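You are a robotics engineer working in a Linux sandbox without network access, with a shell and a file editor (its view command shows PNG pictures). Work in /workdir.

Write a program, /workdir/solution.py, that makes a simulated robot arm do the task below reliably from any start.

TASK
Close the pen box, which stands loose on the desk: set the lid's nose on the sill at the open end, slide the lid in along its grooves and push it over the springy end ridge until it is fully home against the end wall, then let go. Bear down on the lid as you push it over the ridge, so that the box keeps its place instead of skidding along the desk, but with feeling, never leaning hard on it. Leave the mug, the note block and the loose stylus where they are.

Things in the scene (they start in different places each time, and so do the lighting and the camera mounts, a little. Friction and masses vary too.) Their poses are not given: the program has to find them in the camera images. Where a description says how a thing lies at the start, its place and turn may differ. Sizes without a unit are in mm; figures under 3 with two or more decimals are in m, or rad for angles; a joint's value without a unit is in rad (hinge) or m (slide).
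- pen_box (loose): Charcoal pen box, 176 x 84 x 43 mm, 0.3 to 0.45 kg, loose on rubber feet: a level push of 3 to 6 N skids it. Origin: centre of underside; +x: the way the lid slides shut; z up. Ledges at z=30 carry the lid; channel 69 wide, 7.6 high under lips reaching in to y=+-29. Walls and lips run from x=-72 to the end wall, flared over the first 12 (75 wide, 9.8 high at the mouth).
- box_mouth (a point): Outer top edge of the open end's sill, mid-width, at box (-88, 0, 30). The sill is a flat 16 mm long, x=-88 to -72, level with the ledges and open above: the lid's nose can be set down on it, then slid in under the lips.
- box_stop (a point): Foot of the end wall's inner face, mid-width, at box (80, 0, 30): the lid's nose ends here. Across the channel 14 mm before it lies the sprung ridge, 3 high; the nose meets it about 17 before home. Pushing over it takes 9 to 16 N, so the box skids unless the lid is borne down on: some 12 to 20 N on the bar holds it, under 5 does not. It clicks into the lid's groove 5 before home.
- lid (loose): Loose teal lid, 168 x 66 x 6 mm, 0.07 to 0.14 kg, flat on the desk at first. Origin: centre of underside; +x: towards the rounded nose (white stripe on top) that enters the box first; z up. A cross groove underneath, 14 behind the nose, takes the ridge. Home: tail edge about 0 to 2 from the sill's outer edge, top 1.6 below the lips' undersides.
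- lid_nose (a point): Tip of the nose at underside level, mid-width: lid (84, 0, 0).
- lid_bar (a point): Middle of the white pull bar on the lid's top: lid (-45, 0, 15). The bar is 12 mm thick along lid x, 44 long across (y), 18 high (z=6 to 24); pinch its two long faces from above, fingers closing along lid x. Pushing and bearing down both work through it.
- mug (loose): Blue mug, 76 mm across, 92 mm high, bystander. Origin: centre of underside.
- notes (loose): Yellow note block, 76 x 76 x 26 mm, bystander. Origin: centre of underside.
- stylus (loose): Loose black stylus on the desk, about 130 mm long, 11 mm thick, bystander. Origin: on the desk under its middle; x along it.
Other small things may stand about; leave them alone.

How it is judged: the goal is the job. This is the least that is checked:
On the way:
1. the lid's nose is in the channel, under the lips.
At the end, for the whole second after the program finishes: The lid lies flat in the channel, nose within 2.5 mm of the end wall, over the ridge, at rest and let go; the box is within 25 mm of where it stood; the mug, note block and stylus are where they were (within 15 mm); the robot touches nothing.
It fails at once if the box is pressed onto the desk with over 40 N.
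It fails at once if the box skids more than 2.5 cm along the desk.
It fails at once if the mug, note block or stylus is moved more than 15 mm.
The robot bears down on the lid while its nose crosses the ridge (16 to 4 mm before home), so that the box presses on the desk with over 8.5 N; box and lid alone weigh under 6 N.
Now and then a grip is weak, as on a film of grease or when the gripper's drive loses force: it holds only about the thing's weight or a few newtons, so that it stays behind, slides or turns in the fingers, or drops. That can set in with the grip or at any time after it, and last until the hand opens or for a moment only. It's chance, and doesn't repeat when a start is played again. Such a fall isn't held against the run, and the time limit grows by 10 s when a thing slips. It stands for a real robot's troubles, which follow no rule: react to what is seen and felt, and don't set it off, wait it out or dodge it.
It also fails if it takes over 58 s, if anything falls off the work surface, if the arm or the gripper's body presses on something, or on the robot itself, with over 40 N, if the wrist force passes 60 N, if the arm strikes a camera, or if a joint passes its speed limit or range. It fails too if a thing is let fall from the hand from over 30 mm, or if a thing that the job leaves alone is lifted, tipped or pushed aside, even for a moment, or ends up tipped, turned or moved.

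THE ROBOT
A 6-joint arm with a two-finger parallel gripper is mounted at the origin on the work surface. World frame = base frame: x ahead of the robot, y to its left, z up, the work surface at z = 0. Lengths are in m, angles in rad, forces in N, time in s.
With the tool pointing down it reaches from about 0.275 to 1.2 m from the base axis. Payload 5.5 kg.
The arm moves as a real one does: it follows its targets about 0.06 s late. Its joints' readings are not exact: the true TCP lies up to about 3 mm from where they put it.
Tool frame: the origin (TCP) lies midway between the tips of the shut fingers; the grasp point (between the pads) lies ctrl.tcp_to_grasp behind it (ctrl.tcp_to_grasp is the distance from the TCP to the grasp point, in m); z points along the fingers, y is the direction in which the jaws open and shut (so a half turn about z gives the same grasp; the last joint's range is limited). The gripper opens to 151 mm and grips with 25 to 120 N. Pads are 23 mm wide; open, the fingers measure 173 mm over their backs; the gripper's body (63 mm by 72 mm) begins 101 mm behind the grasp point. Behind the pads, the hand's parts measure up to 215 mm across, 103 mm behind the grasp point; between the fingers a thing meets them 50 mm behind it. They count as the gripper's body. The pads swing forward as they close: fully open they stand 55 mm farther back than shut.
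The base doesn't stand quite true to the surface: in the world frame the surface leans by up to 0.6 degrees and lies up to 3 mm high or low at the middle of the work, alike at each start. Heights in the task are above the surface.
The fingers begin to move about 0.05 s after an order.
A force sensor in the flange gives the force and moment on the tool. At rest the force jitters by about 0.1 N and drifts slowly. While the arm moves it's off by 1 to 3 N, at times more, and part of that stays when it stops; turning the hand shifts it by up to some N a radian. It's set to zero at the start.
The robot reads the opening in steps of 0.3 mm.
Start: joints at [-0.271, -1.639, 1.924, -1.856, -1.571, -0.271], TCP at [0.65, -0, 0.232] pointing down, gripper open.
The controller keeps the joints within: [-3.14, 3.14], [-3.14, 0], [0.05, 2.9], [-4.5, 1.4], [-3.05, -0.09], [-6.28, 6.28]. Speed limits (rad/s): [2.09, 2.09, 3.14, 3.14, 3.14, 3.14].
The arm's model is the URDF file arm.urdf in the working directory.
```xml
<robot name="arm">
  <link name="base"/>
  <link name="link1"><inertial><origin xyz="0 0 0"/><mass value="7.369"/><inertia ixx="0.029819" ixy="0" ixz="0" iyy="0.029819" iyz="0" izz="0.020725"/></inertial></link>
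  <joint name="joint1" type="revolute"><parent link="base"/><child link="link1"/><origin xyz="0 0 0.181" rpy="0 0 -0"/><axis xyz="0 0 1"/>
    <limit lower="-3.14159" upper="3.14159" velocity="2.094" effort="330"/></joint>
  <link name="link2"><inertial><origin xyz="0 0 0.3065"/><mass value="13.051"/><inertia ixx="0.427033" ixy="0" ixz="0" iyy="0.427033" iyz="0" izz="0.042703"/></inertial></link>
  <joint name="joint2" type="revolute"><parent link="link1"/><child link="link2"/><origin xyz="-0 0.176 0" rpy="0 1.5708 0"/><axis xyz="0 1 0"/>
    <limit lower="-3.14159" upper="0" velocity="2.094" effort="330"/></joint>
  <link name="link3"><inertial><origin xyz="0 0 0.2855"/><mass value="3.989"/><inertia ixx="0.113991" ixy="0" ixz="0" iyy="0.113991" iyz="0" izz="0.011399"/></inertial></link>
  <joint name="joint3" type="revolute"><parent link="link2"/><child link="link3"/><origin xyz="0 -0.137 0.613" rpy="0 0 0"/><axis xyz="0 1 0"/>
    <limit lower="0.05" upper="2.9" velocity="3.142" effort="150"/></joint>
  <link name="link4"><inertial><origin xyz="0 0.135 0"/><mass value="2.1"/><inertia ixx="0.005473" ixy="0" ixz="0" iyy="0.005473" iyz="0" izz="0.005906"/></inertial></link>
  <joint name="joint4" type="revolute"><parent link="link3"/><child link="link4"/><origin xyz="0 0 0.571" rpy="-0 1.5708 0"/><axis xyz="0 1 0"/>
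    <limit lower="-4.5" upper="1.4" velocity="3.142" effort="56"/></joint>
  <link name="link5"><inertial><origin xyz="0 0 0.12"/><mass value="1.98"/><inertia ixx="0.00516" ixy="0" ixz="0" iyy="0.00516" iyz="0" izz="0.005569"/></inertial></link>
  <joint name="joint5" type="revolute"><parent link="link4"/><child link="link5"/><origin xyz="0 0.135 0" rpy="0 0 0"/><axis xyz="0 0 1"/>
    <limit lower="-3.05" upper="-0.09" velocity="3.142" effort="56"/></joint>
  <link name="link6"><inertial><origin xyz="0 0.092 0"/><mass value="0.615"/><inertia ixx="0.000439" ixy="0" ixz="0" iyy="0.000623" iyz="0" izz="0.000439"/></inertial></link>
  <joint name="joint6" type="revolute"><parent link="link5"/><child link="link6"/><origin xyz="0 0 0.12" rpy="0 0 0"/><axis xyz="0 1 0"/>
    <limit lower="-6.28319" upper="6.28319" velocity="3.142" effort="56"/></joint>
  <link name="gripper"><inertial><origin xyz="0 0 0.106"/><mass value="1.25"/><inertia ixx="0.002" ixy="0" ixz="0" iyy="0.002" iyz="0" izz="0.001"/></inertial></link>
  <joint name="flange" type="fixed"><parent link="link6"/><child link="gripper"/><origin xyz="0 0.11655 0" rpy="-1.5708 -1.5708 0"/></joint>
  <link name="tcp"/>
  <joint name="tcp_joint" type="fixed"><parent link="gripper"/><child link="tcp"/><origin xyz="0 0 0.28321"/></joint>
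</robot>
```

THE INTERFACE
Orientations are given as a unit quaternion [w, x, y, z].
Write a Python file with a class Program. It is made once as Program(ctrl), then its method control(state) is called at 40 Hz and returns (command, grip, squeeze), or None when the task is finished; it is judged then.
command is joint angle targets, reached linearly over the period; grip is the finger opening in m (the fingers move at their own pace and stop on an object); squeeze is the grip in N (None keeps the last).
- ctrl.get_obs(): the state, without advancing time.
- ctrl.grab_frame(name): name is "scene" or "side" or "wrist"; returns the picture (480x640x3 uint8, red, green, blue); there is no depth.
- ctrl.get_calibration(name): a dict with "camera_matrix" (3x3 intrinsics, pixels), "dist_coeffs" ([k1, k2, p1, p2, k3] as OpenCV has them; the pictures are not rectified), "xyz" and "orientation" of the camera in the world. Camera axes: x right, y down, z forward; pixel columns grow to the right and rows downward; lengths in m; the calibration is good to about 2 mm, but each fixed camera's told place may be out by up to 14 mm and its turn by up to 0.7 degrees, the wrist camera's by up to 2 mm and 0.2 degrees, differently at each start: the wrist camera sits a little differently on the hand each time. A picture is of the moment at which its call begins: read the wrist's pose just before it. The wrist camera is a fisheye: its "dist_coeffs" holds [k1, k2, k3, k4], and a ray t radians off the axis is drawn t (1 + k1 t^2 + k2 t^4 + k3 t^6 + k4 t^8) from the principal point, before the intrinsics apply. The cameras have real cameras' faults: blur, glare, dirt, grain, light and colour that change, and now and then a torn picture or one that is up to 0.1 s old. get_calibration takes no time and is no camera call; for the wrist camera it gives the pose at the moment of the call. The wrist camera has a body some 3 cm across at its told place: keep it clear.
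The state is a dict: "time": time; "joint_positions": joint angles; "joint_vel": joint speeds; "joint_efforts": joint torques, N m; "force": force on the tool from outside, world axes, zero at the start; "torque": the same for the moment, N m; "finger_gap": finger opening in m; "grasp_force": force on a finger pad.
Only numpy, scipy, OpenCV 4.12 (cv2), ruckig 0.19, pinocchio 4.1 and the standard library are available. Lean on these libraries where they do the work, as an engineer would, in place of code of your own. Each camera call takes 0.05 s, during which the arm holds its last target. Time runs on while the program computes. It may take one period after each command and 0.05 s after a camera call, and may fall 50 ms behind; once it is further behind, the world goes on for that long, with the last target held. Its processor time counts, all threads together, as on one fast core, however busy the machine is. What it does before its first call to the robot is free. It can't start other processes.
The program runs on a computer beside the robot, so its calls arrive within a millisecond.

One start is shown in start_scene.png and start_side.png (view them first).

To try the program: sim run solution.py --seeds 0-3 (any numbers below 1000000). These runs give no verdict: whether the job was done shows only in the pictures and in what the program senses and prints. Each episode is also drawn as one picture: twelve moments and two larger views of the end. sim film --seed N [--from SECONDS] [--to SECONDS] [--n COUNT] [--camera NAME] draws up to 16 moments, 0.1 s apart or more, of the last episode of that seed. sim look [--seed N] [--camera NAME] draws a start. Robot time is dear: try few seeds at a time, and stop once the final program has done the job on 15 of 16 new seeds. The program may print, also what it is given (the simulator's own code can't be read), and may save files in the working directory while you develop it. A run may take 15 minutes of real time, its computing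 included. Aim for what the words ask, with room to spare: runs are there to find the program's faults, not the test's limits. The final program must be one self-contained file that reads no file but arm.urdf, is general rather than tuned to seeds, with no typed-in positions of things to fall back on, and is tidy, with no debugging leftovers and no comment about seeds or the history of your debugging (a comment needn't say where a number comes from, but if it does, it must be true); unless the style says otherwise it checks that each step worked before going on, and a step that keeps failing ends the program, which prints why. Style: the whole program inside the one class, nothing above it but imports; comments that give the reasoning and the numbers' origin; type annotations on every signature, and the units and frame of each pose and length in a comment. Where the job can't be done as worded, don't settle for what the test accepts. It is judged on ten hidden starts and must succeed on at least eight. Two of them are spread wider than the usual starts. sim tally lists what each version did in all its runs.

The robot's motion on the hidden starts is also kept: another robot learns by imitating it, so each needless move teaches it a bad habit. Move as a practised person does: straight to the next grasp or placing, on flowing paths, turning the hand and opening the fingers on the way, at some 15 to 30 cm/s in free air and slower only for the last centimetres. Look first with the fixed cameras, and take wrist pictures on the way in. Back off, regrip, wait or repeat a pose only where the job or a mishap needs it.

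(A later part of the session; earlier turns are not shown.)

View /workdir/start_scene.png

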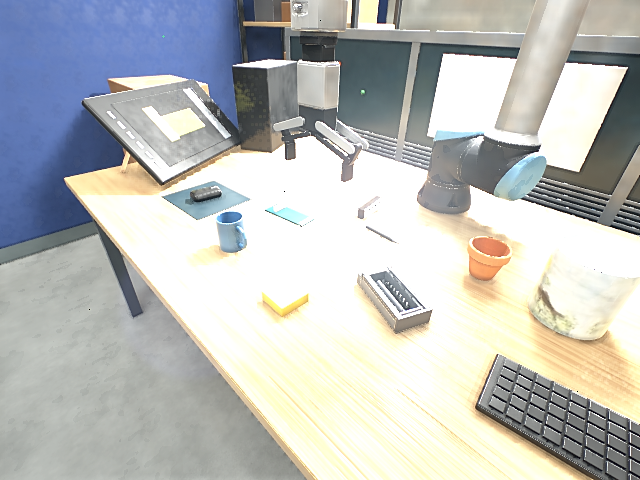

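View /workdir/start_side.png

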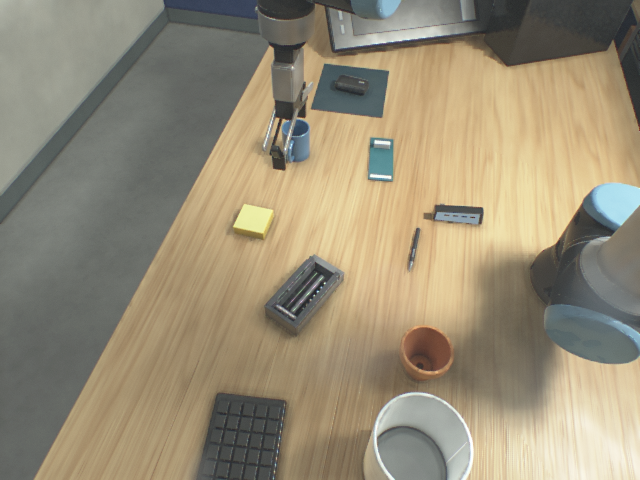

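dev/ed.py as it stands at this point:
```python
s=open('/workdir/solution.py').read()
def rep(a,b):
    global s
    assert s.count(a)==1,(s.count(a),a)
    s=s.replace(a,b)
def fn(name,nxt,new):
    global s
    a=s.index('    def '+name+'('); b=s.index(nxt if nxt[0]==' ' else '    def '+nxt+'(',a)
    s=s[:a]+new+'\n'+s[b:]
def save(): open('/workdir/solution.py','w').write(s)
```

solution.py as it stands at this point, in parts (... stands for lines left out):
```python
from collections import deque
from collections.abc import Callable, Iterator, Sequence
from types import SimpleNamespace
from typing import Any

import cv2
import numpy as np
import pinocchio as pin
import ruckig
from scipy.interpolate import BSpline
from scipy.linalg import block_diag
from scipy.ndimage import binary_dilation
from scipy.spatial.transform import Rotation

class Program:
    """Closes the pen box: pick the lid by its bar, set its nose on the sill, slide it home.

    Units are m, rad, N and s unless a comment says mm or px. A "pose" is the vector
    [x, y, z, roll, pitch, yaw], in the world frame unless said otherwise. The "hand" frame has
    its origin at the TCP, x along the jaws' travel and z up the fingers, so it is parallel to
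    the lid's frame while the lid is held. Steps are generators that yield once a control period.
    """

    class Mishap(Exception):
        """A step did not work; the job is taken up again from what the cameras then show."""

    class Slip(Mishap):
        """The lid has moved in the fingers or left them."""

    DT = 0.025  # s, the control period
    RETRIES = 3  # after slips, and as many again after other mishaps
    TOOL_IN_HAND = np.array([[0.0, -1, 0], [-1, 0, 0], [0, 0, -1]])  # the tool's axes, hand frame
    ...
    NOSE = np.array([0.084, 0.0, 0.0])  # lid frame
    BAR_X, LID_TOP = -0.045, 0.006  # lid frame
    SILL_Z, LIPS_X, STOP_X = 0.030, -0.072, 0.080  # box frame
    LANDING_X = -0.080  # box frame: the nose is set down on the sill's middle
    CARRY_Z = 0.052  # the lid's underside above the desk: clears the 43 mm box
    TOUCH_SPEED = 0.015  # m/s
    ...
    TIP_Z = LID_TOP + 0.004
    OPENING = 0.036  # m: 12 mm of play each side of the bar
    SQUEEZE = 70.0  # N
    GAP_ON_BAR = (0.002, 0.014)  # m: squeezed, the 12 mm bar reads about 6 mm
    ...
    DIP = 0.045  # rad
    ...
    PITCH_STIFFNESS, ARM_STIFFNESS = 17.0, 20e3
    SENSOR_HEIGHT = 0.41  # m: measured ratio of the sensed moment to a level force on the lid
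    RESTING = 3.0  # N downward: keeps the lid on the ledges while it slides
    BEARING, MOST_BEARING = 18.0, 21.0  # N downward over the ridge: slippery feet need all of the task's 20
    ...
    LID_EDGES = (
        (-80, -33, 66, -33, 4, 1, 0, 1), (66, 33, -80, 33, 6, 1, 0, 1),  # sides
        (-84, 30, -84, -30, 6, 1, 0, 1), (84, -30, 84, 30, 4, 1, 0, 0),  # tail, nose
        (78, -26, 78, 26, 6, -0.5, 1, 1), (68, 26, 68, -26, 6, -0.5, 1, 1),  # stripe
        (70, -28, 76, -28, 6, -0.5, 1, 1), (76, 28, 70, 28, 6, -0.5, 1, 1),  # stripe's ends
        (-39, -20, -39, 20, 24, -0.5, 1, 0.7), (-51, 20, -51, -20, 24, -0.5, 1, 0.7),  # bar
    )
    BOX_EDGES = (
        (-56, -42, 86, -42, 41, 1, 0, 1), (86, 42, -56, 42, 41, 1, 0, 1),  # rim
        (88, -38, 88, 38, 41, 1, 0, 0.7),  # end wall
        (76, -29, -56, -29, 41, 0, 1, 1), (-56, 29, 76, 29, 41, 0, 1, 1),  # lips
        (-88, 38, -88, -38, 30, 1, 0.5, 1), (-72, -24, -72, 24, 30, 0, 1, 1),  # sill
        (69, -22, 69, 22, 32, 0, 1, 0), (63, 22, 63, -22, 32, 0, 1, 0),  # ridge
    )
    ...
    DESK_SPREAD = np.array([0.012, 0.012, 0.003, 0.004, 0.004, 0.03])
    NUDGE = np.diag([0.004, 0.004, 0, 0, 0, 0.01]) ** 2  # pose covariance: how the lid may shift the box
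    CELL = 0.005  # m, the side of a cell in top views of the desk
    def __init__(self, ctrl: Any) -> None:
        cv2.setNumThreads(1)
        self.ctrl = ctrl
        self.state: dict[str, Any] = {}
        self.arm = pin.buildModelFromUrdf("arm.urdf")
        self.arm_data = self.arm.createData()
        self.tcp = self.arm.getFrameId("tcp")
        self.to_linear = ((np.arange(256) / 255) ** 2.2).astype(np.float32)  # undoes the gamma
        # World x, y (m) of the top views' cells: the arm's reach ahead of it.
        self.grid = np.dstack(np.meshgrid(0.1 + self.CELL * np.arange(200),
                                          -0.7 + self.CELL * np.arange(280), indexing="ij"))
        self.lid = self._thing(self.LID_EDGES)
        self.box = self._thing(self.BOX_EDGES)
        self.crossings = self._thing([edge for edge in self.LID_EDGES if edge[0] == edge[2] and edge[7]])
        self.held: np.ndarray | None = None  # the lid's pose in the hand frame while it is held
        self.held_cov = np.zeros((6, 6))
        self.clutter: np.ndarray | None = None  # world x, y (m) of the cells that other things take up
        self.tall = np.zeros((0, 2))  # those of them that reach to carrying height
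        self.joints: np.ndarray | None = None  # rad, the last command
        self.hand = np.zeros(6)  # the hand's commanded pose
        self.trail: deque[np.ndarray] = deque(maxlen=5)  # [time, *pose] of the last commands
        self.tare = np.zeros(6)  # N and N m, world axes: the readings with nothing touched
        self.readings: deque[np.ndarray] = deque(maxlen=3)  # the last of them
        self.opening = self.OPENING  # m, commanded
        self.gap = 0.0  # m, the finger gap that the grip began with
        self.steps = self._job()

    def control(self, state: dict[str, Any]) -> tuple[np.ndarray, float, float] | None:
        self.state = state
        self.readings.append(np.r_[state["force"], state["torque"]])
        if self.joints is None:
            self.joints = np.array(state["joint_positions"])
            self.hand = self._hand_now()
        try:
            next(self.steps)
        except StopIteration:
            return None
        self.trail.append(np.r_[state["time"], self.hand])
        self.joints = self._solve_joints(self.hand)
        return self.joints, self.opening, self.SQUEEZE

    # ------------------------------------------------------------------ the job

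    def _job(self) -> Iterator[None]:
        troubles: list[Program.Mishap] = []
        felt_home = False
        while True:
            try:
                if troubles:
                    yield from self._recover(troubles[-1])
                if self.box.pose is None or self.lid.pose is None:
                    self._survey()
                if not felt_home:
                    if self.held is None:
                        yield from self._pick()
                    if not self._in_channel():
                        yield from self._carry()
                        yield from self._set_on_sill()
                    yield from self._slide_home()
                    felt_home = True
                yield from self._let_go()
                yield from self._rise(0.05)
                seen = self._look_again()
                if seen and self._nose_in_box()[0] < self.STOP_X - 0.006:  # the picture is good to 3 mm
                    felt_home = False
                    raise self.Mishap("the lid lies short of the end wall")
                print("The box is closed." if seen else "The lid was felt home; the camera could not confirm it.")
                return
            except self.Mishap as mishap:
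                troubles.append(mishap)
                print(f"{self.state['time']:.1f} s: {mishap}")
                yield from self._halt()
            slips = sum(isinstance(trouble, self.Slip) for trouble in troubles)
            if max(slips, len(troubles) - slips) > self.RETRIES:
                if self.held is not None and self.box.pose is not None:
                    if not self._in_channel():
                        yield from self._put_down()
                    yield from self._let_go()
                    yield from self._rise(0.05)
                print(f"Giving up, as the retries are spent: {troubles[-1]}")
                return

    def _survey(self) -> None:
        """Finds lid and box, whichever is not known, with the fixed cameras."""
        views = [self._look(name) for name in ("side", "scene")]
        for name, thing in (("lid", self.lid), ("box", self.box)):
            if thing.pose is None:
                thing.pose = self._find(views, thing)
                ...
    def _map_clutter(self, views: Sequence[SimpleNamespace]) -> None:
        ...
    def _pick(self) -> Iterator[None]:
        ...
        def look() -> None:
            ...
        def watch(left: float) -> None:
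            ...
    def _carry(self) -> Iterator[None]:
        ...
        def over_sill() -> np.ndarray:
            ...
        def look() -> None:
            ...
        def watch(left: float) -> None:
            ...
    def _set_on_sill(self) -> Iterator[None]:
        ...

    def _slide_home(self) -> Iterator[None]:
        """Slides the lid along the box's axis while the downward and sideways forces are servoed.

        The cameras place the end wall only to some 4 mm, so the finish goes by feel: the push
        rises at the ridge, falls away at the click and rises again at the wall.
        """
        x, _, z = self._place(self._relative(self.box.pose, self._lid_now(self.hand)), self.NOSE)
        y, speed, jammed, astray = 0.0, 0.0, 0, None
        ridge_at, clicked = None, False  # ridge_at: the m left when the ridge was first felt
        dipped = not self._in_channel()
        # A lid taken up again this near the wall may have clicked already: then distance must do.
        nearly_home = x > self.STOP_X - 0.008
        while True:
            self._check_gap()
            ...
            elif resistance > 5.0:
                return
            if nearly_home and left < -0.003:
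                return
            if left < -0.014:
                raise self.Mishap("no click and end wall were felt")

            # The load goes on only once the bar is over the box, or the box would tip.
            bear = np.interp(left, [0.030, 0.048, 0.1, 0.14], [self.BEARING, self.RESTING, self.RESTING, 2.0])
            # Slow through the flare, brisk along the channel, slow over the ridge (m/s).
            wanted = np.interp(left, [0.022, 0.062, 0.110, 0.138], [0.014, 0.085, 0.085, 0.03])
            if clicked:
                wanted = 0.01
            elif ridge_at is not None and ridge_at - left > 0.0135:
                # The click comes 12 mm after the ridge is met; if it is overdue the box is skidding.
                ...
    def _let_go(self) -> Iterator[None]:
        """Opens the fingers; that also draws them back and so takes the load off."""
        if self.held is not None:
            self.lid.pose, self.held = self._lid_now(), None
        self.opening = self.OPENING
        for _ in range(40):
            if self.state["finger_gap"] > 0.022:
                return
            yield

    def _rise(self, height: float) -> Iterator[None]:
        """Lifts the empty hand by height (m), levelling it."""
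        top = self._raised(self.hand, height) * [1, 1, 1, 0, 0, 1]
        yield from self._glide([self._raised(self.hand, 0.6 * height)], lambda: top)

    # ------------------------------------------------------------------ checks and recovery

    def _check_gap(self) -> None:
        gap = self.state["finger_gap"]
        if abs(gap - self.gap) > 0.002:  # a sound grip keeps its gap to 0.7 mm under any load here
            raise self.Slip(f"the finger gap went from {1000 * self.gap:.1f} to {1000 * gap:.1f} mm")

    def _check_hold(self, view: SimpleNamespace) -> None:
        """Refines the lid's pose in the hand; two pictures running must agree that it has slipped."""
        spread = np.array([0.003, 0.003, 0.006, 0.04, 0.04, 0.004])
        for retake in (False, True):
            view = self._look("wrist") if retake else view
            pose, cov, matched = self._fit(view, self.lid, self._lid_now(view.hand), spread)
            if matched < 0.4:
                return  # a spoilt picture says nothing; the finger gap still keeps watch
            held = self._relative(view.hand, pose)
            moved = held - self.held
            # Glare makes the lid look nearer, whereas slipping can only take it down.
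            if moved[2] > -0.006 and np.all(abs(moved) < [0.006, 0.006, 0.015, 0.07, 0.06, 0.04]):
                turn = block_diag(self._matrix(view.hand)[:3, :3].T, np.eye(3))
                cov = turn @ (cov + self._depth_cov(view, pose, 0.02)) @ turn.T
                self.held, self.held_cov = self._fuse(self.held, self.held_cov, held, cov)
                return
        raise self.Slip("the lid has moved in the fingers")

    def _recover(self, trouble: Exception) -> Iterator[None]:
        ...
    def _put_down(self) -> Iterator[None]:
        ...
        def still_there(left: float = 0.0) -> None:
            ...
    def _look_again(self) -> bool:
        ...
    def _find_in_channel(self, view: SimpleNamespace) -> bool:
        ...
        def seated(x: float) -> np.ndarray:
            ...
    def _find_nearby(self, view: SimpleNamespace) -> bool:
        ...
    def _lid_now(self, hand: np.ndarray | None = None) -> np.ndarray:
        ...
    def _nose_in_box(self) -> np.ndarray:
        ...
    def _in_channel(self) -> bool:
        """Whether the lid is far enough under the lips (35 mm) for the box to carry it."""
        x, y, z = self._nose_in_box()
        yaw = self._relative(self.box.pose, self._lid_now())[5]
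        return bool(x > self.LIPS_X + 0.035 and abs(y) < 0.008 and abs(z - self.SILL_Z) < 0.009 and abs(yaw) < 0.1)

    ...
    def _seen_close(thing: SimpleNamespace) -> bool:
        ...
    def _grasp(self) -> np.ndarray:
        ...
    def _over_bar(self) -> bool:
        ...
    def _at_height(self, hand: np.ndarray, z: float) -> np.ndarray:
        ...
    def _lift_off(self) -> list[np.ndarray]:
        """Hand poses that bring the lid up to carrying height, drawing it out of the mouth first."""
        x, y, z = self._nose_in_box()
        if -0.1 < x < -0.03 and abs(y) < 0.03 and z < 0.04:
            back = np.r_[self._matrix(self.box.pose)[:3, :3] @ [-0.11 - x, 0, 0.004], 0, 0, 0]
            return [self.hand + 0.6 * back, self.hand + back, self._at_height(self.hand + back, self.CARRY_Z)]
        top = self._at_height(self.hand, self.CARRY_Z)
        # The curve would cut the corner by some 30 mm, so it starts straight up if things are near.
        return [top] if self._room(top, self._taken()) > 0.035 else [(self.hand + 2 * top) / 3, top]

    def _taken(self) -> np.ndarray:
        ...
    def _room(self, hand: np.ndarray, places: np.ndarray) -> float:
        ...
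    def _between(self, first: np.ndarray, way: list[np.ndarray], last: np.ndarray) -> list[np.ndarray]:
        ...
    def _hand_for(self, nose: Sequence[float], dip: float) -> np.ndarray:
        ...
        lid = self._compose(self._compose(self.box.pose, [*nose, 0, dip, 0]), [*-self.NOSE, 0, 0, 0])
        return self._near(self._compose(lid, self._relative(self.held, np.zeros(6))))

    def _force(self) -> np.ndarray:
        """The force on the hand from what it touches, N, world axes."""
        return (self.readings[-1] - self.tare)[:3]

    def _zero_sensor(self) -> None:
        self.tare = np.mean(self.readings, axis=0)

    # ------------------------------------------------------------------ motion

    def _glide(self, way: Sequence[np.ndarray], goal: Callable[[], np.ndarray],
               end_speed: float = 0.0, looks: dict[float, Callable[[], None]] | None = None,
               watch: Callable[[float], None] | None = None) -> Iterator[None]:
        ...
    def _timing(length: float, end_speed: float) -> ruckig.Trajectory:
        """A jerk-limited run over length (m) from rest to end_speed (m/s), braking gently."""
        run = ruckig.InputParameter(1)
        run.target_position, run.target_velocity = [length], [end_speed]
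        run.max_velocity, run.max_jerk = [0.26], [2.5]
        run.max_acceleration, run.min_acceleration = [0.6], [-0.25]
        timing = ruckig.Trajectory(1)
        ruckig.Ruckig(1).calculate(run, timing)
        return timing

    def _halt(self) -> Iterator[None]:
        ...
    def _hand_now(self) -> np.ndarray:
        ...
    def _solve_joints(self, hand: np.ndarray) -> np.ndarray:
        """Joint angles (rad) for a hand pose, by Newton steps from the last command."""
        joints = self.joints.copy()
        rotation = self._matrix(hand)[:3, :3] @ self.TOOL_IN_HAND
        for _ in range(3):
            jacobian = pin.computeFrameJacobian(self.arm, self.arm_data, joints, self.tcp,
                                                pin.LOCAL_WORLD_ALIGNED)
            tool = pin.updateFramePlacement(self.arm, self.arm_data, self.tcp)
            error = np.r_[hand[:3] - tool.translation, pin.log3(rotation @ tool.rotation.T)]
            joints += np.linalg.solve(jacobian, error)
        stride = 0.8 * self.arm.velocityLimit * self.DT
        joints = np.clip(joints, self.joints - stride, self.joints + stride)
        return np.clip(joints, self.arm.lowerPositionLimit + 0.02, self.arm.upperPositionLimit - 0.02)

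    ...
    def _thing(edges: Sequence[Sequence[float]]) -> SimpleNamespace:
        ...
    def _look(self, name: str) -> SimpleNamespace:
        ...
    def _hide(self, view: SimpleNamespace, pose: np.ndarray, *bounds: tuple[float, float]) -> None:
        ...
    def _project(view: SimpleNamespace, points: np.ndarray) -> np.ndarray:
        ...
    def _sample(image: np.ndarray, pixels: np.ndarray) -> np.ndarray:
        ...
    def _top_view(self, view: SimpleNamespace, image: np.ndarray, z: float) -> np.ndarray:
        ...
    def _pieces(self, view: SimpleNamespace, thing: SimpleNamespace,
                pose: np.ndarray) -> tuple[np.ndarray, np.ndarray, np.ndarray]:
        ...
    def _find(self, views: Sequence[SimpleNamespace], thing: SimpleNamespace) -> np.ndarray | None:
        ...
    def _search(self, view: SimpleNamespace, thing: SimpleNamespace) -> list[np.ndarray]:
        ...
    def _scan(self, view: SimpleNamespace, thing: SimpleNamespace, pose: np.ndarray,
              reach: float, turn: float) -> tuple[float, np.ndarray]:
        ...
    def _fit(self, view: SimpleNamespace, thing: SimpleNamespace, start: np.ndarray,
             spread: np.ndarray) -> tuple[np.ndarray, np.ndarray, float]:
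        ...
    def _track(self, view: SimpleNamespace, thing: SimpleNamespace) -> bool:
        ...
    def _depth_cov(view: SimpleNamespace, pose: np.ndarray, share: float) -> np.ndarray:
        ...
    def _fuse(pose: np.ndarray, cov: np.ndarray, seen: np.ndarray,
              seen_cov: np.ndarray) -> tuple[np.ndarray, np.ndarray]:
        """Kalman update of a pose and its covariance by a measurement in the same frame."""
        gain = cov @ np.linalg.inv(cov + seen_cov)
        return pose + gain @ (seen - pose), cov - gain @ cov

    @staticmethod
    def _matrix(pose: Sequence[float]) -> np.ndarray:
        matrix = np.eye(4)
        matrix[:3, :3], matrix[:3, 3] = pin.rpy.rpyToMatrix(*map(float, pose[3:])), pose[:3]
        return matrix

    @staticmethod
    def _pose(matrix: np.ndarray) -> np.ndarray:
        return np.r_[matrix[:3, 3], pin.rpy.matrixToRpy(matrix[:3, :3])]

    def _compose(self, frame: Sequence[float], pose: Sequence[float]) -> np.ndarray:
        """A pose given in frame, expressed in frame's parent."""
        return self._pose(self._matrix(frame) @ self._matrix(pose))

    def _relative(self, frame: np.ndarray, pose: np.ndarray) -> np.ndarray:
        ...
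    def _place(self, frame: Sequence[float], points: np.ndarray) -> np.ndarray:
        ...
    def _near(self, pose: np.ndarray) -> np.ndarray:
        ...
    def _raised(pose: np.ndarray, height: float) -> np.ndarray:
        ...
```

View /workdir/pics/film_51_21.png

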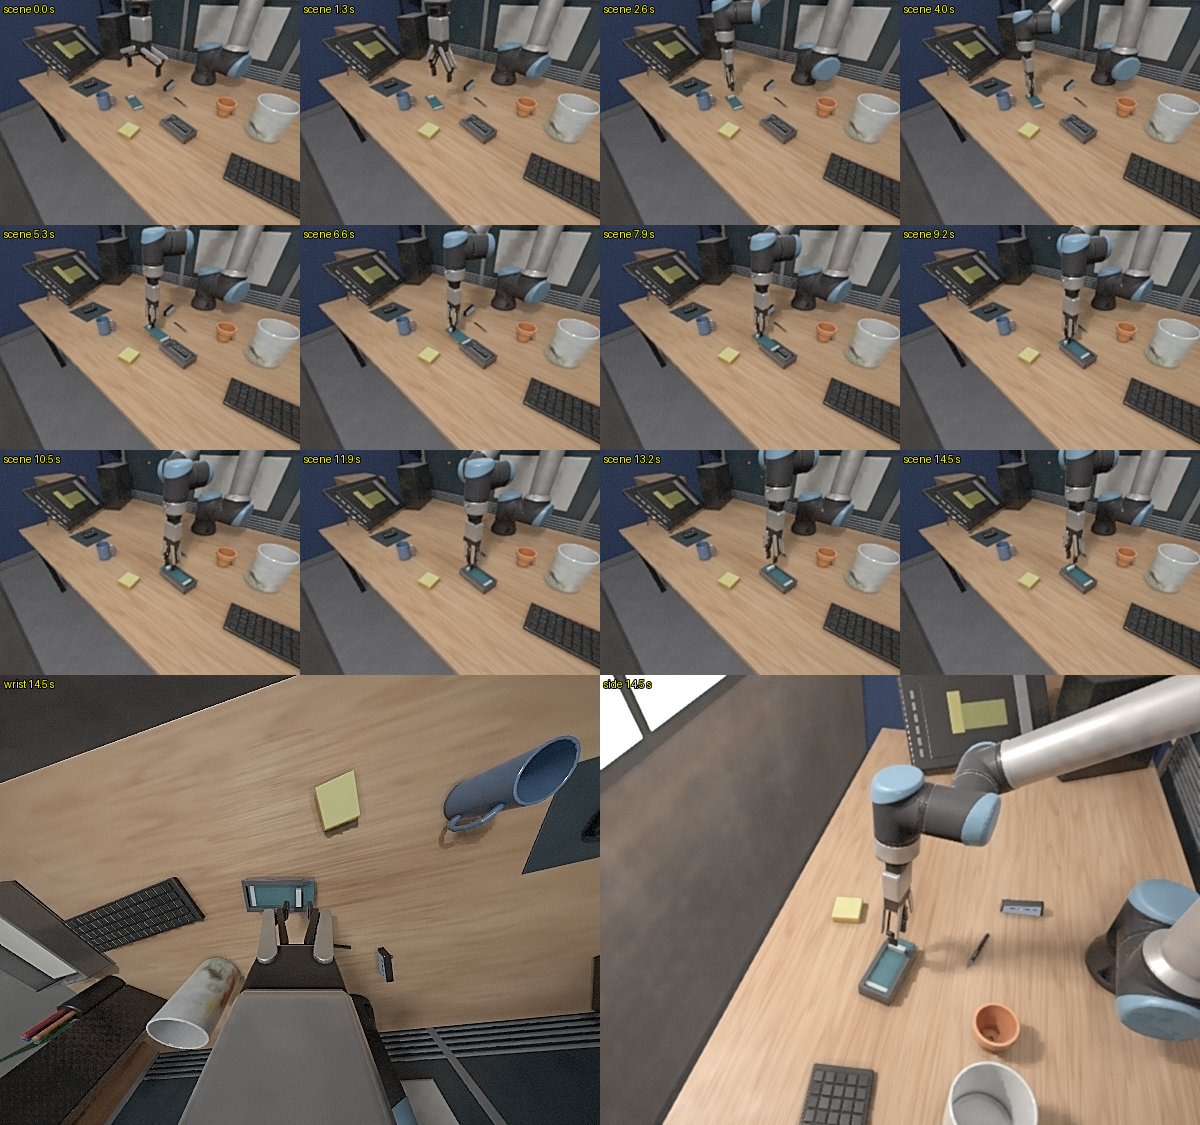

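```bash
cd /workdir; cat > dev/e9.py <<'EOF'
import sys; sys.path.insert(0,'/workdir/dev')
from ed import *
rep('''from collections.abc import Callable, Iterator, Sequence
''','''from collections.abc import Callable, Iterator, Sequence
from contextlib import suppress
''')
rep('''    the lid's frame while the lid is held. Steps are generators that yield once a control period.
''','''    the lid's frame while the lid is held. Steps are generators that yield once a control period.
    Sizes come from the task's description; speeds, gains and thresholds are chosen values, set
    with a margin against the forces and picture scores that the robot measures on this job.
''')
rep('''    def control(self, state: dict[str, Any]) -> tuple[np.ndarray, float, float] | None:
''','''    def control(self, state: dict[str, Any]) -> tuple[np.ndarray, float, float] | None:
        """Runs the job for one period; returns joint targets (rad), opening (m) and squeeze (N)."""
''')
rep('''    def _job(self) -> Iterator[None]:
''','''    def _job(self) -> Iterator[None]:
        """Does whichever steps are still needed, and starts over from there after a mishap."""
''')
rep('''                if self.held is not None and self.box.pose is not None:
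                    if not self._in_channel():
                        yield from self._put_down()
                    yield from self._let_go()
                    yield from self._rise(0.05)
                print(f"Giving up, as the retries are spent: {troubles[-1]}")
                return
''','''                print(f"Giving up, as the retries are spent: {troubles[-1]}")
                if self.held is not None and self.box.pose is not None:
                    with suppress(self.Mishap):
                        if not self._in_channel():
                            yield from self._put_down()
                        yield from self._let_go()
                        yield from self._rise(0.05)
                return
''')
rep('''        for _ in range(40):
            if self.state["finger_gap"] > 0.022:
                return
            yield
''','''        for _ in range(80):  # 2 s
            if self.state["finger_gap"] > 0.022:  # m: 5 mm clear of the bar each side
                return
            yield
        raise self.Mishap("the fingers did not open")
''')
rep('''    def _check_gap(self) -> None:
''','''    def _check_gap(self) -> None:
        """The fingers shut if the lid leaves them, and part if it twists or the drive gives way."""
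''')
rep('''  # a sound grip keeps its gap to 0.7 mm under any load here''','''  # m: a sound grip keeps its gap to about 1 mm under load''')
rep('''    def _zero_sensor(self) -> None:
''','''    def _zero_sensor(self) -> None:
        """Takes the present readings as zero, since every move leaves an offset of 1 to 3 N."""
''')
rep('''    def _matrix(pose: Sequence[float]) -> np.ndarray:
''','''    def _matrix(pose: Sequence[float]) -> np.ndarray:
        """A pose as a 4 x 4 transform (m) in the same frame."""
''')
rep('''    def _pose(matrix: np.ndarray) -> np.ndarray:
''','''    def _pose(matrix: np.ndarray) -> np.ndarray:
        """A 4 x 4 transform (m) as a pose in the same frame."""
''')
rep('''        self.held_cov = np.zeros((6, 6))
''','''        self.held_cov = np.zeros((6, 6))  # its covariance
''')
rep('''        self.crossings = self._thing(''','''        # The lid's crosswise edges, which stay in sight when it is under the lips.
        self.crossings = self._thing(''')
rep('''        x, _, z = self._place(self._relative(self.box.pose, self._lid_now(self.hand)), self.NOSE)
''','''        # x, y, z: where the nose is told to be, m, box frame.
        x, _, z = self._place(self._relative(self.box.pose, self._lid_now(self.hand)), self.NOSE)
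''')
rep('''        spread = np.array([0.003, 0.003, 0.006, 0.04, 0.04, 0.004])
''','''        spread = np.array([0.003, 0.003, 0.006, 0.04, 0.04, 0.004])  # m, rad
''')
rep('''            # Glare makes the lid look nearer, whereas slipping can only take it down.
''','''            # Glare makes the lid look nearer, whereas slipping can only take it down (m, rad, hand frame).
''')
rep('''        x, y, z = self._nose_in_box()
        if -0.1 < x < -0.03 and abs(y) < 0.03 and z < 0.04:
''','''        x, y, z = self._nose_in_box()
        if -0.1 < x < -0.03 and abs(y) < 0.03 and z < 0.04:  # m: the nose is in the mouth
''')
rep('''        run.max_velocity, run.max_jerk = [0.26], [2.5]
        run.max_acceleration, run.min_acceleration = [0.6], [-0.25]
''','''        run.max_velocity, run.max_jerk = [0.26], [2.5]  # m/s, m/s^3
        run.max_acceleration, run.min_acceleration = [0.6], [-0.25]  # m/s^2
''')
rep('''            # The load goes on only once the bar is over the box, or the box would tip.
''','''            # The load (N) goes on only once the bar is over the box, or the box would tip.
''')
rep('''        stride = 0.8 * self.arm.velocityLimit * self.DT
''','''        stride = 0.8 * self.arm.velocityLimit * self.DT  # rad a period, safely under the speed limits
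''')
save()
EOF
python3 dev/e9.py; awk 'length>120' solution.py; python3 - <<'EOF'
import ast
t=ast.parse(open('/workdir/solution.py').read())
print([type(n).__name__ for n in t.body])
for n in ast.walk(t):
    if isinstance(n,ast.FunctionDef):
        bad=[a.arg for a in n.args.args+([n.args.vararg] if n.args.vararg else []) if a.annotation is None and a.arg!='self']
        if bad or n.returns is None: print(n.name,bad)
import re
s=open('/workdir/solution.py').read()
for w in set(re.findall(r'\b([A-Z_]{3,}|_[a-z_]+)\b',s)):
    if len(re.findall(r'\b'+w+r'\b',s))<2: print('once',w)
EOF
sim run solution.py --seeds 100-103 | cut -c1-200
```

```text
['ImportFrom', 'ImportFrom', 'ImportFrom', 'ImportFrom', 'ImportFrom', 'Import', 'Import', 'Import', 'Import', 'ImportFrom', 'ImportFrom', 'ImportFrom', 'ImportFrom', 'ClassDef']
once LUT
once INTER_LINEAR
once TCP
once BORDER_REPLICATE
once __init__
seed 100: ran (13.59 s, 0.74 s of it while the program computed)
  peaks (forces smoothed over 0.04 s; joint_speed as a share of its limit): {'wrist_N': 23.8, 'joint_speed': 0.31}
  printed:
    The box is closed.
seed 101: ran (13.1 s, 0.75 s of it while the program computed)
  peaks (forces smoothed over 0.04 s; joint_speed as a share of its limit): {'wrist_N': 22.4, 'joint_speed': 0.25}
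  printed:
    The box is closed.
seed 102: ran (13.64 s, 0.64 s of it while the program computed)
  peaks (forces smoothed over 0.04 s; joint_speed as a share of its limit): {'wrist_N': 20.48, 'joint_speed': 0.26}
  printed:
    The box is closed.
seed 103: ran (15.12 s, 0.77 s of it while the program computed)
  peaks (forces smoothed over 0.04 s; joint_speed as a share of its limit): {'wrist_N': 21.59, 'joint_speed': 0.24}
  printed:
    4.3 s: the finger gap went from 6.2 to 9.6 mm
    The box is closed.
seed 100 drawn, picture: /workdir/pics/film_55_100.png
seed 101 drawn, picture: /workdir/pics/film_55_101.png
seed 102 drawn, picture: /workdir/pics/film_55_102.png
seed 103 drawn, picture: /workdir/pics/film_55_103.png
4 run
```

View /workdir/pics/film_55_103.png

```bash
cd /workdir; sim tally | tail -2; cat > dev/ends.py <<'EOF'
import sys,cv2,glob,numpy as np
rows=[]
for s in sys.argv[2:]:
    f=sorted(glob.glob('/workdir/pics/film_*_%s.png'%s))[-1]; im=cv2.imread(f)
    w=cv2.resize(im[675+130:675+310,180:420],None,fx=2,fy=2,interpolation=cv2.INTER_CUBIC)
    cv2.putText(w,s,(5,25),0,.8,(0,255,255),2); rows.append(w)
while len(rows)%3: rows.append(rows[0]*0)
cv2.imwrite(sys.argv[1],np.vstack([np.hstack(rows[i:i+3]) for i in range(0,len(rows),3)]))
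EOF
python3 dev/ends.py dev/ends.png 100 101 102 103
```

View /workdir/dev/ends.png

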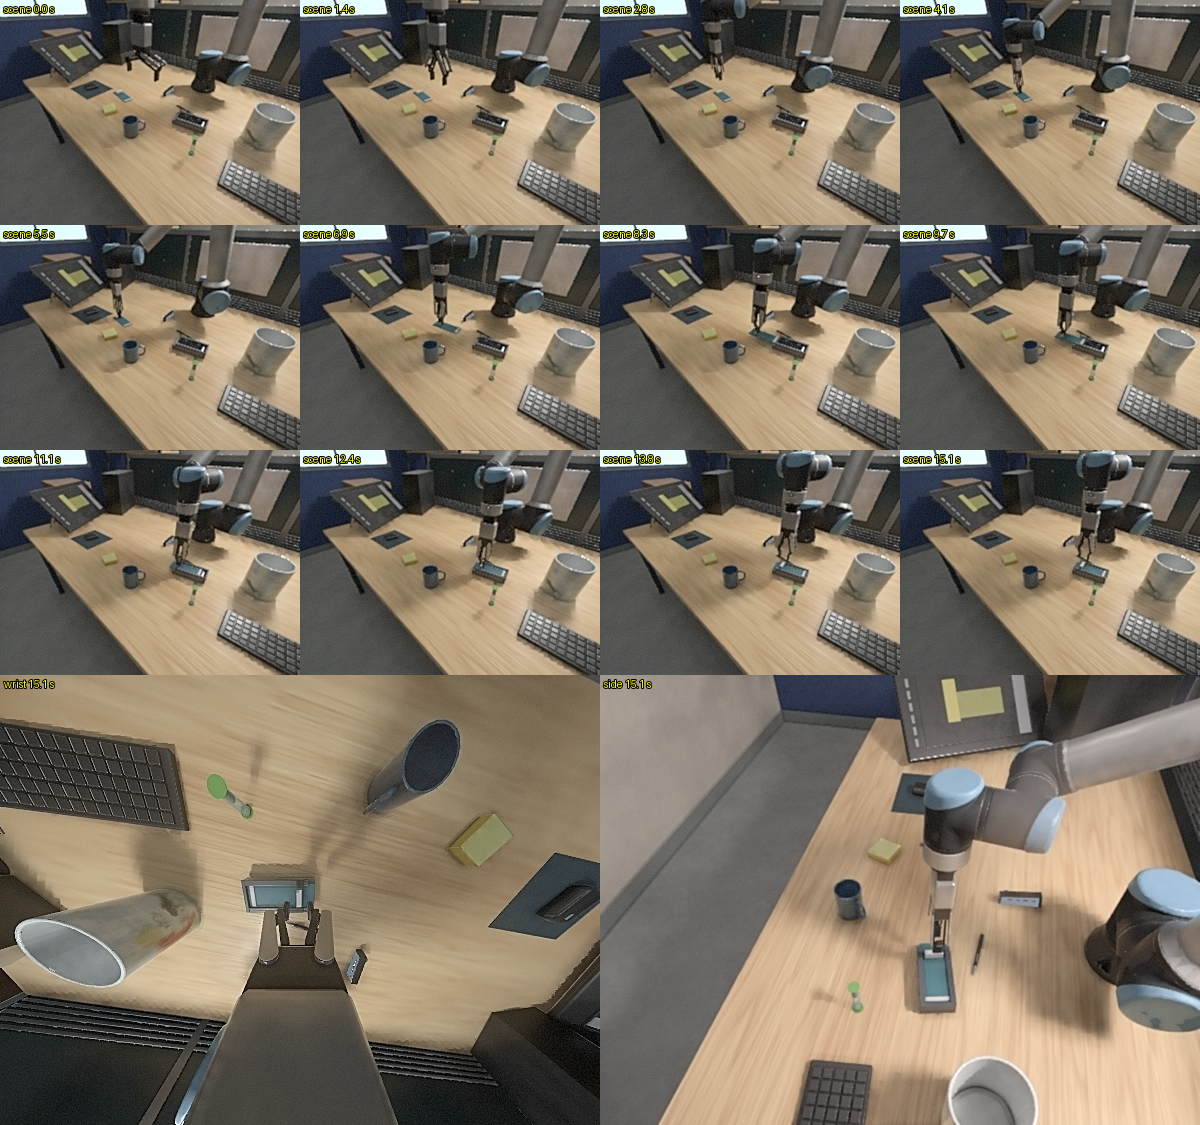

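```text
version 12, dev/dbg.py: 3 runs, on seeds 20-22; peak wrist force 23 N, highest fall 0 mm, largest shift of a thing to be left alone 3 mm
version 13, solution.py as it stands: 4 runs, on seeds 100-103; peak wrist force 24 N, highest fall 0 mm, largest shift of a thing to be left alone 1 mm
```

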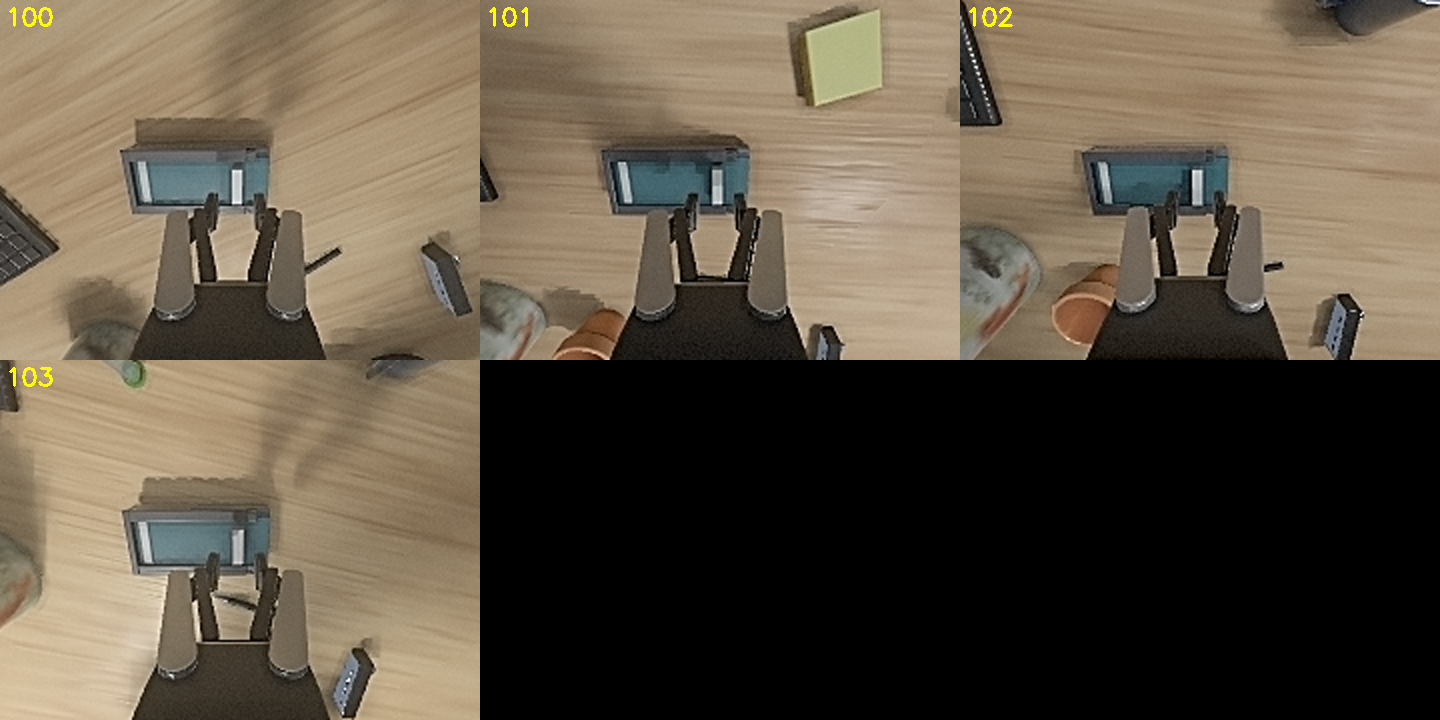

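```bash
cd /workdir; sim run solution.py --seeds 104-109 | cut -c1-200; sim tally | tail -1; python3 dev/ends.py dev/ends.png 104 105 106 107 108 109
```

View /workdir/dev/ends.png

```text
seed 104: ran (13.58 s, 0.63 s of it while the program computed)
  peaks (forces smoothed over 0.04 s; joint_speed as a share of its limit): {'wrist_N': 22.52, 'joint_speed': 0.27}
  printed:
    The box is closed.
seed 105: ran (13.79 s, 0.57 s of it while the program computed)
  peaks (forces smoothed over 0.04 s; joint_speed as a share of its limit): {'wrist_N': 21.85, 'joint_speed': 0.25}
  printed:
    The box is closed.
seed 106: ran (13.58 s, 0.71 s of it while the program computed)
  peaks (forces smoothed over 0.04 s; joint_speed as a share of its limit): {'wrist_N': 21.8, 'joint_speed': 0.2}
  printed:
    The box is closed.
seed 107: ran (14.22 s, 0.92 s of it while the program computed)
  peaks (forces smoothed over 0.04 s; joint_speed as a share of its limit): {'wrist_N': 21.69, 'joint_speed': 0.22}
  printed:
    The box is closed.
seed 108: ran (13.42 s, 0.3 s of it while the program computed)
  peaks (forces smoothed over 0.04 s; joint_speed as a share of its limit): {'wrist_N': 25.35, 'joint_speed': 0.29}
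  printed:
    The box is closed.
seed 109: ran (13.28 s, 0.41 s of it while the program computed)
  peaks (forces smoothed over 0.04 s; joint_speed as a share of its limit): {'wrist_N': 24.04, 'joint_speed': 0.29}
  printed:
    The box is closed.
seed 104 drawn, picture: /workdir/pics/film_61_104.png
seed 105 drawn, picture: /workdir/pics/film_61_105.png
seed 106 drawn, picture: /workdir/pics/film_61_106.png
seed 107 drawn, picture: /workdir/pics/film_61_107.png
seed 108 drawn, picture: /workdir/pics/film_61_108.png
seed 109 drawn, picture: /workdir/pics/film_61_109.png
6 run
version 13, solution.py as it stands: 10 runs, on seeds 100-109; peak wrist force 25 N, highest fall 0 mm, largest shift of a thing to be left alone 1 mm
```

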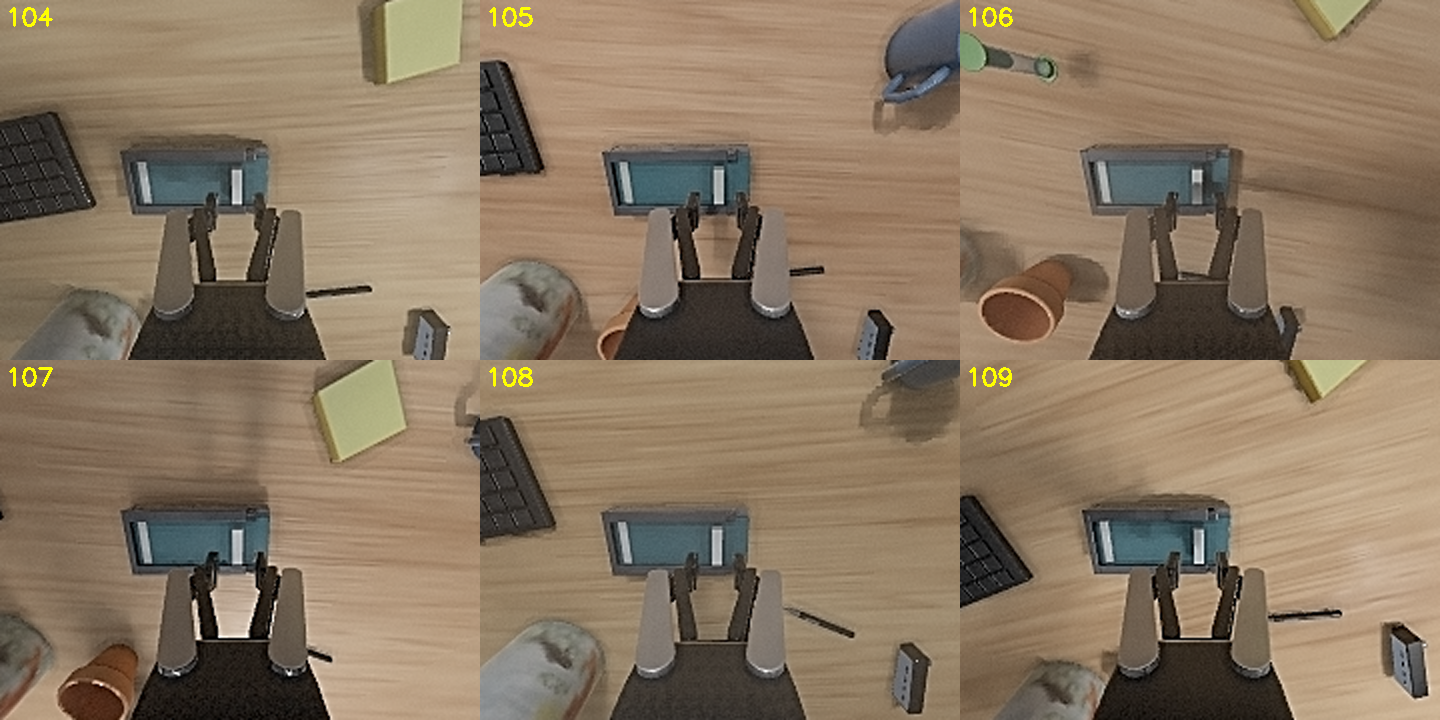

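```bash
cd /workdir; sim run solution.py --seeds 110-115 | cut -c1-200; sim tally | tail -1; python3 dev/ends.py dev/ends.png 110 111 112 113 114 115
```

View /workdir/dev/ends.png

```text
seed 110: ran (13.22 s, 0.62 s of it while the program computed)
  peaks (forces smoothed over 0.04 s; joint_speed as a share of its limit): {'wrist_N': 24.46, 'joint_speed': 0.38}
  printed:
    The box is closed.
seed 111: ran (18.55 s, 0.35 s of it while the program computed)
  peaks (forces smoothed over 0.04 s; joint_speed as a share of its limit): {'wrist_N': 22.8, 'joint_speed': 0.25}
  printed:
    6.9 s: the finger gap went from 6.2 to 11.0 mm
    The box is closed.
seed 112: ran (13.52 s, 0.32 s of it while the program computed)
  peaks (forces smoothed over 0.04 s; joint_speed as a share of its limit): {'wrist_N': 24.38, 'joint_speed': 0.31}
  printed:
    The box is closed.
seed 113: ran (12.59 s, 0.37 s of it while the program computed)
  peaks (forces smoothed over 0.04 s; joint_speed as a share of its limit): {'wrist_N': 22.9, 'joint_speed': 0.27}
  printed:
    The box is closed.
seed 114: ran (13.74 s, 0.29 s of it while the program computed)
  peaks (forces smoothed over 0.04 s; joint_speed as a share of its limit): {'wrist_N': 21.95, 'joint_speed': 0.24}
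  printed:
    The box is closed.
seed 115: ran (14.23 s, 0.28 s of it while the program computed)
  peaks (forces smoothed over 0.04 s; joint_speed as a share of its limit): {'wrist_N': 22.14, 'joint_speed': 0.26}
  printed:
    The box is closed.
seed 110 drawn, picture: /workdir/pics/film_67_110.png
seed 111 drawn, picture: /workdir/pics/film_67_111.png
seed 112 drawn, picture: /workdir/pics/film_67_112.png
seed 113 drawn, picture: /workdir/pics/film_67_113.png
seed 114 drawn, picture: /workdir/pics/film_67_114.png
seed 115 drawn, picture: /workdir/pics/film_67_115.png
6 run
version 13, solution.py as it stands: 16 runs, on seeds 100-115; peak wrist force 25 N, highest fall 0 mm, largest shift of a thing to be left alone 1 mm
```

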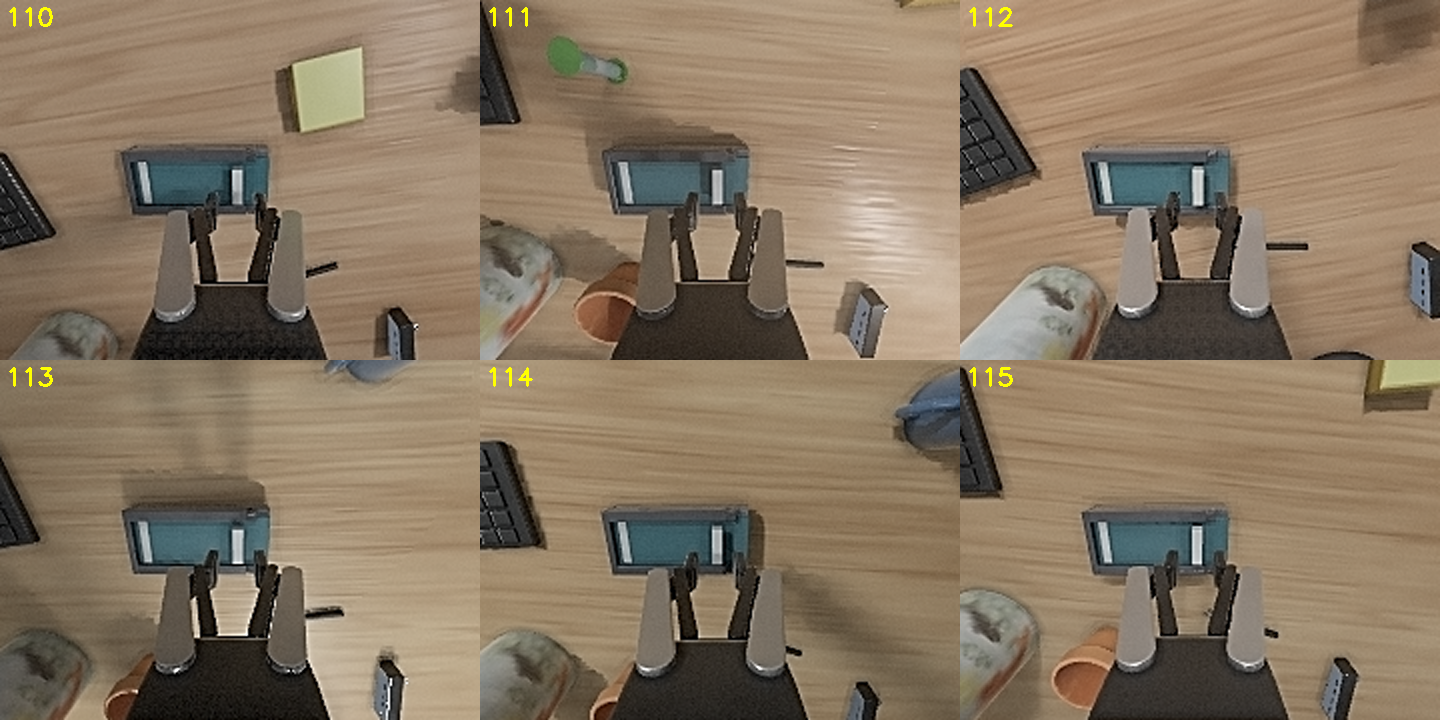

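```bash
cd /workdir; sim film --seed 111 --from 6 --to 13.5 --n 16 --camera side
```

```text
picture: /workdir/pics/part_4_111.png
```

View /workdir/pics/part_4_111.png

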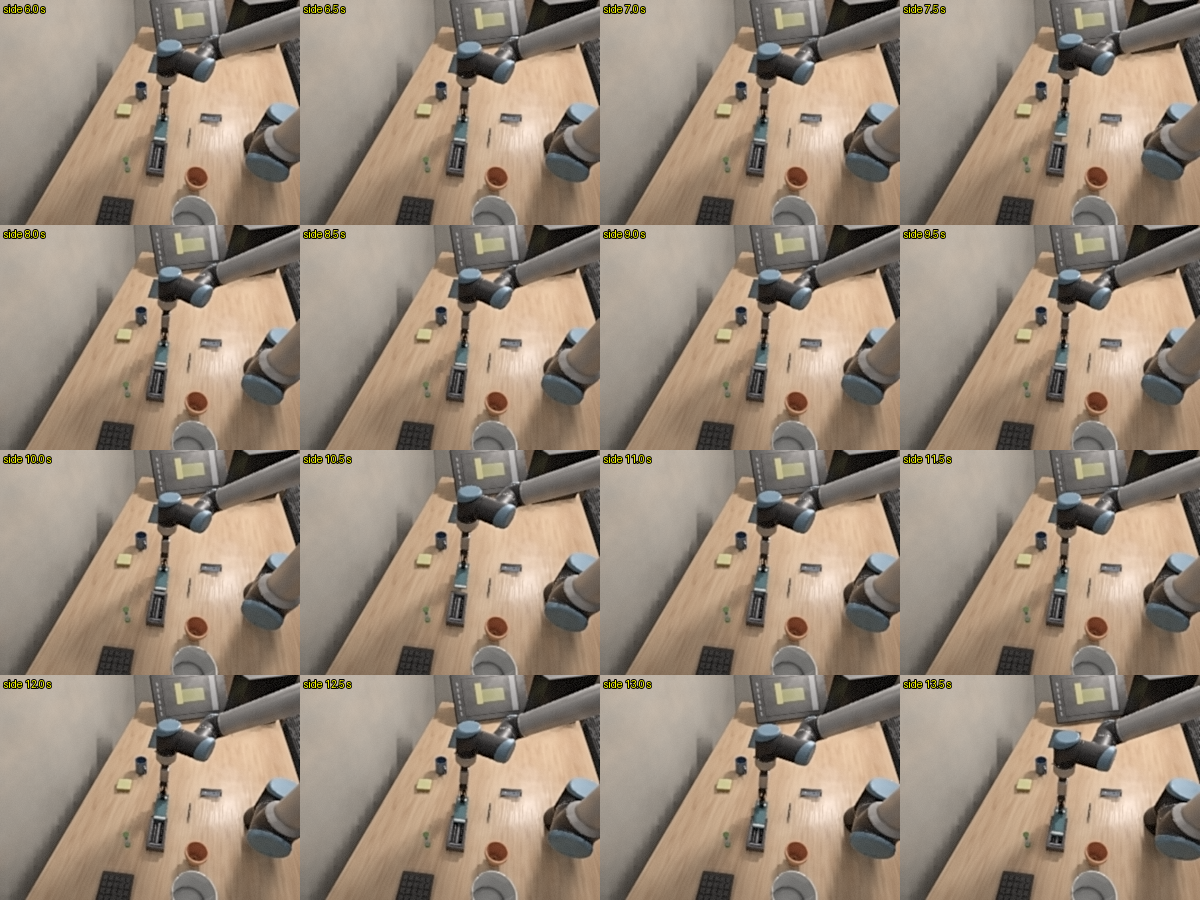

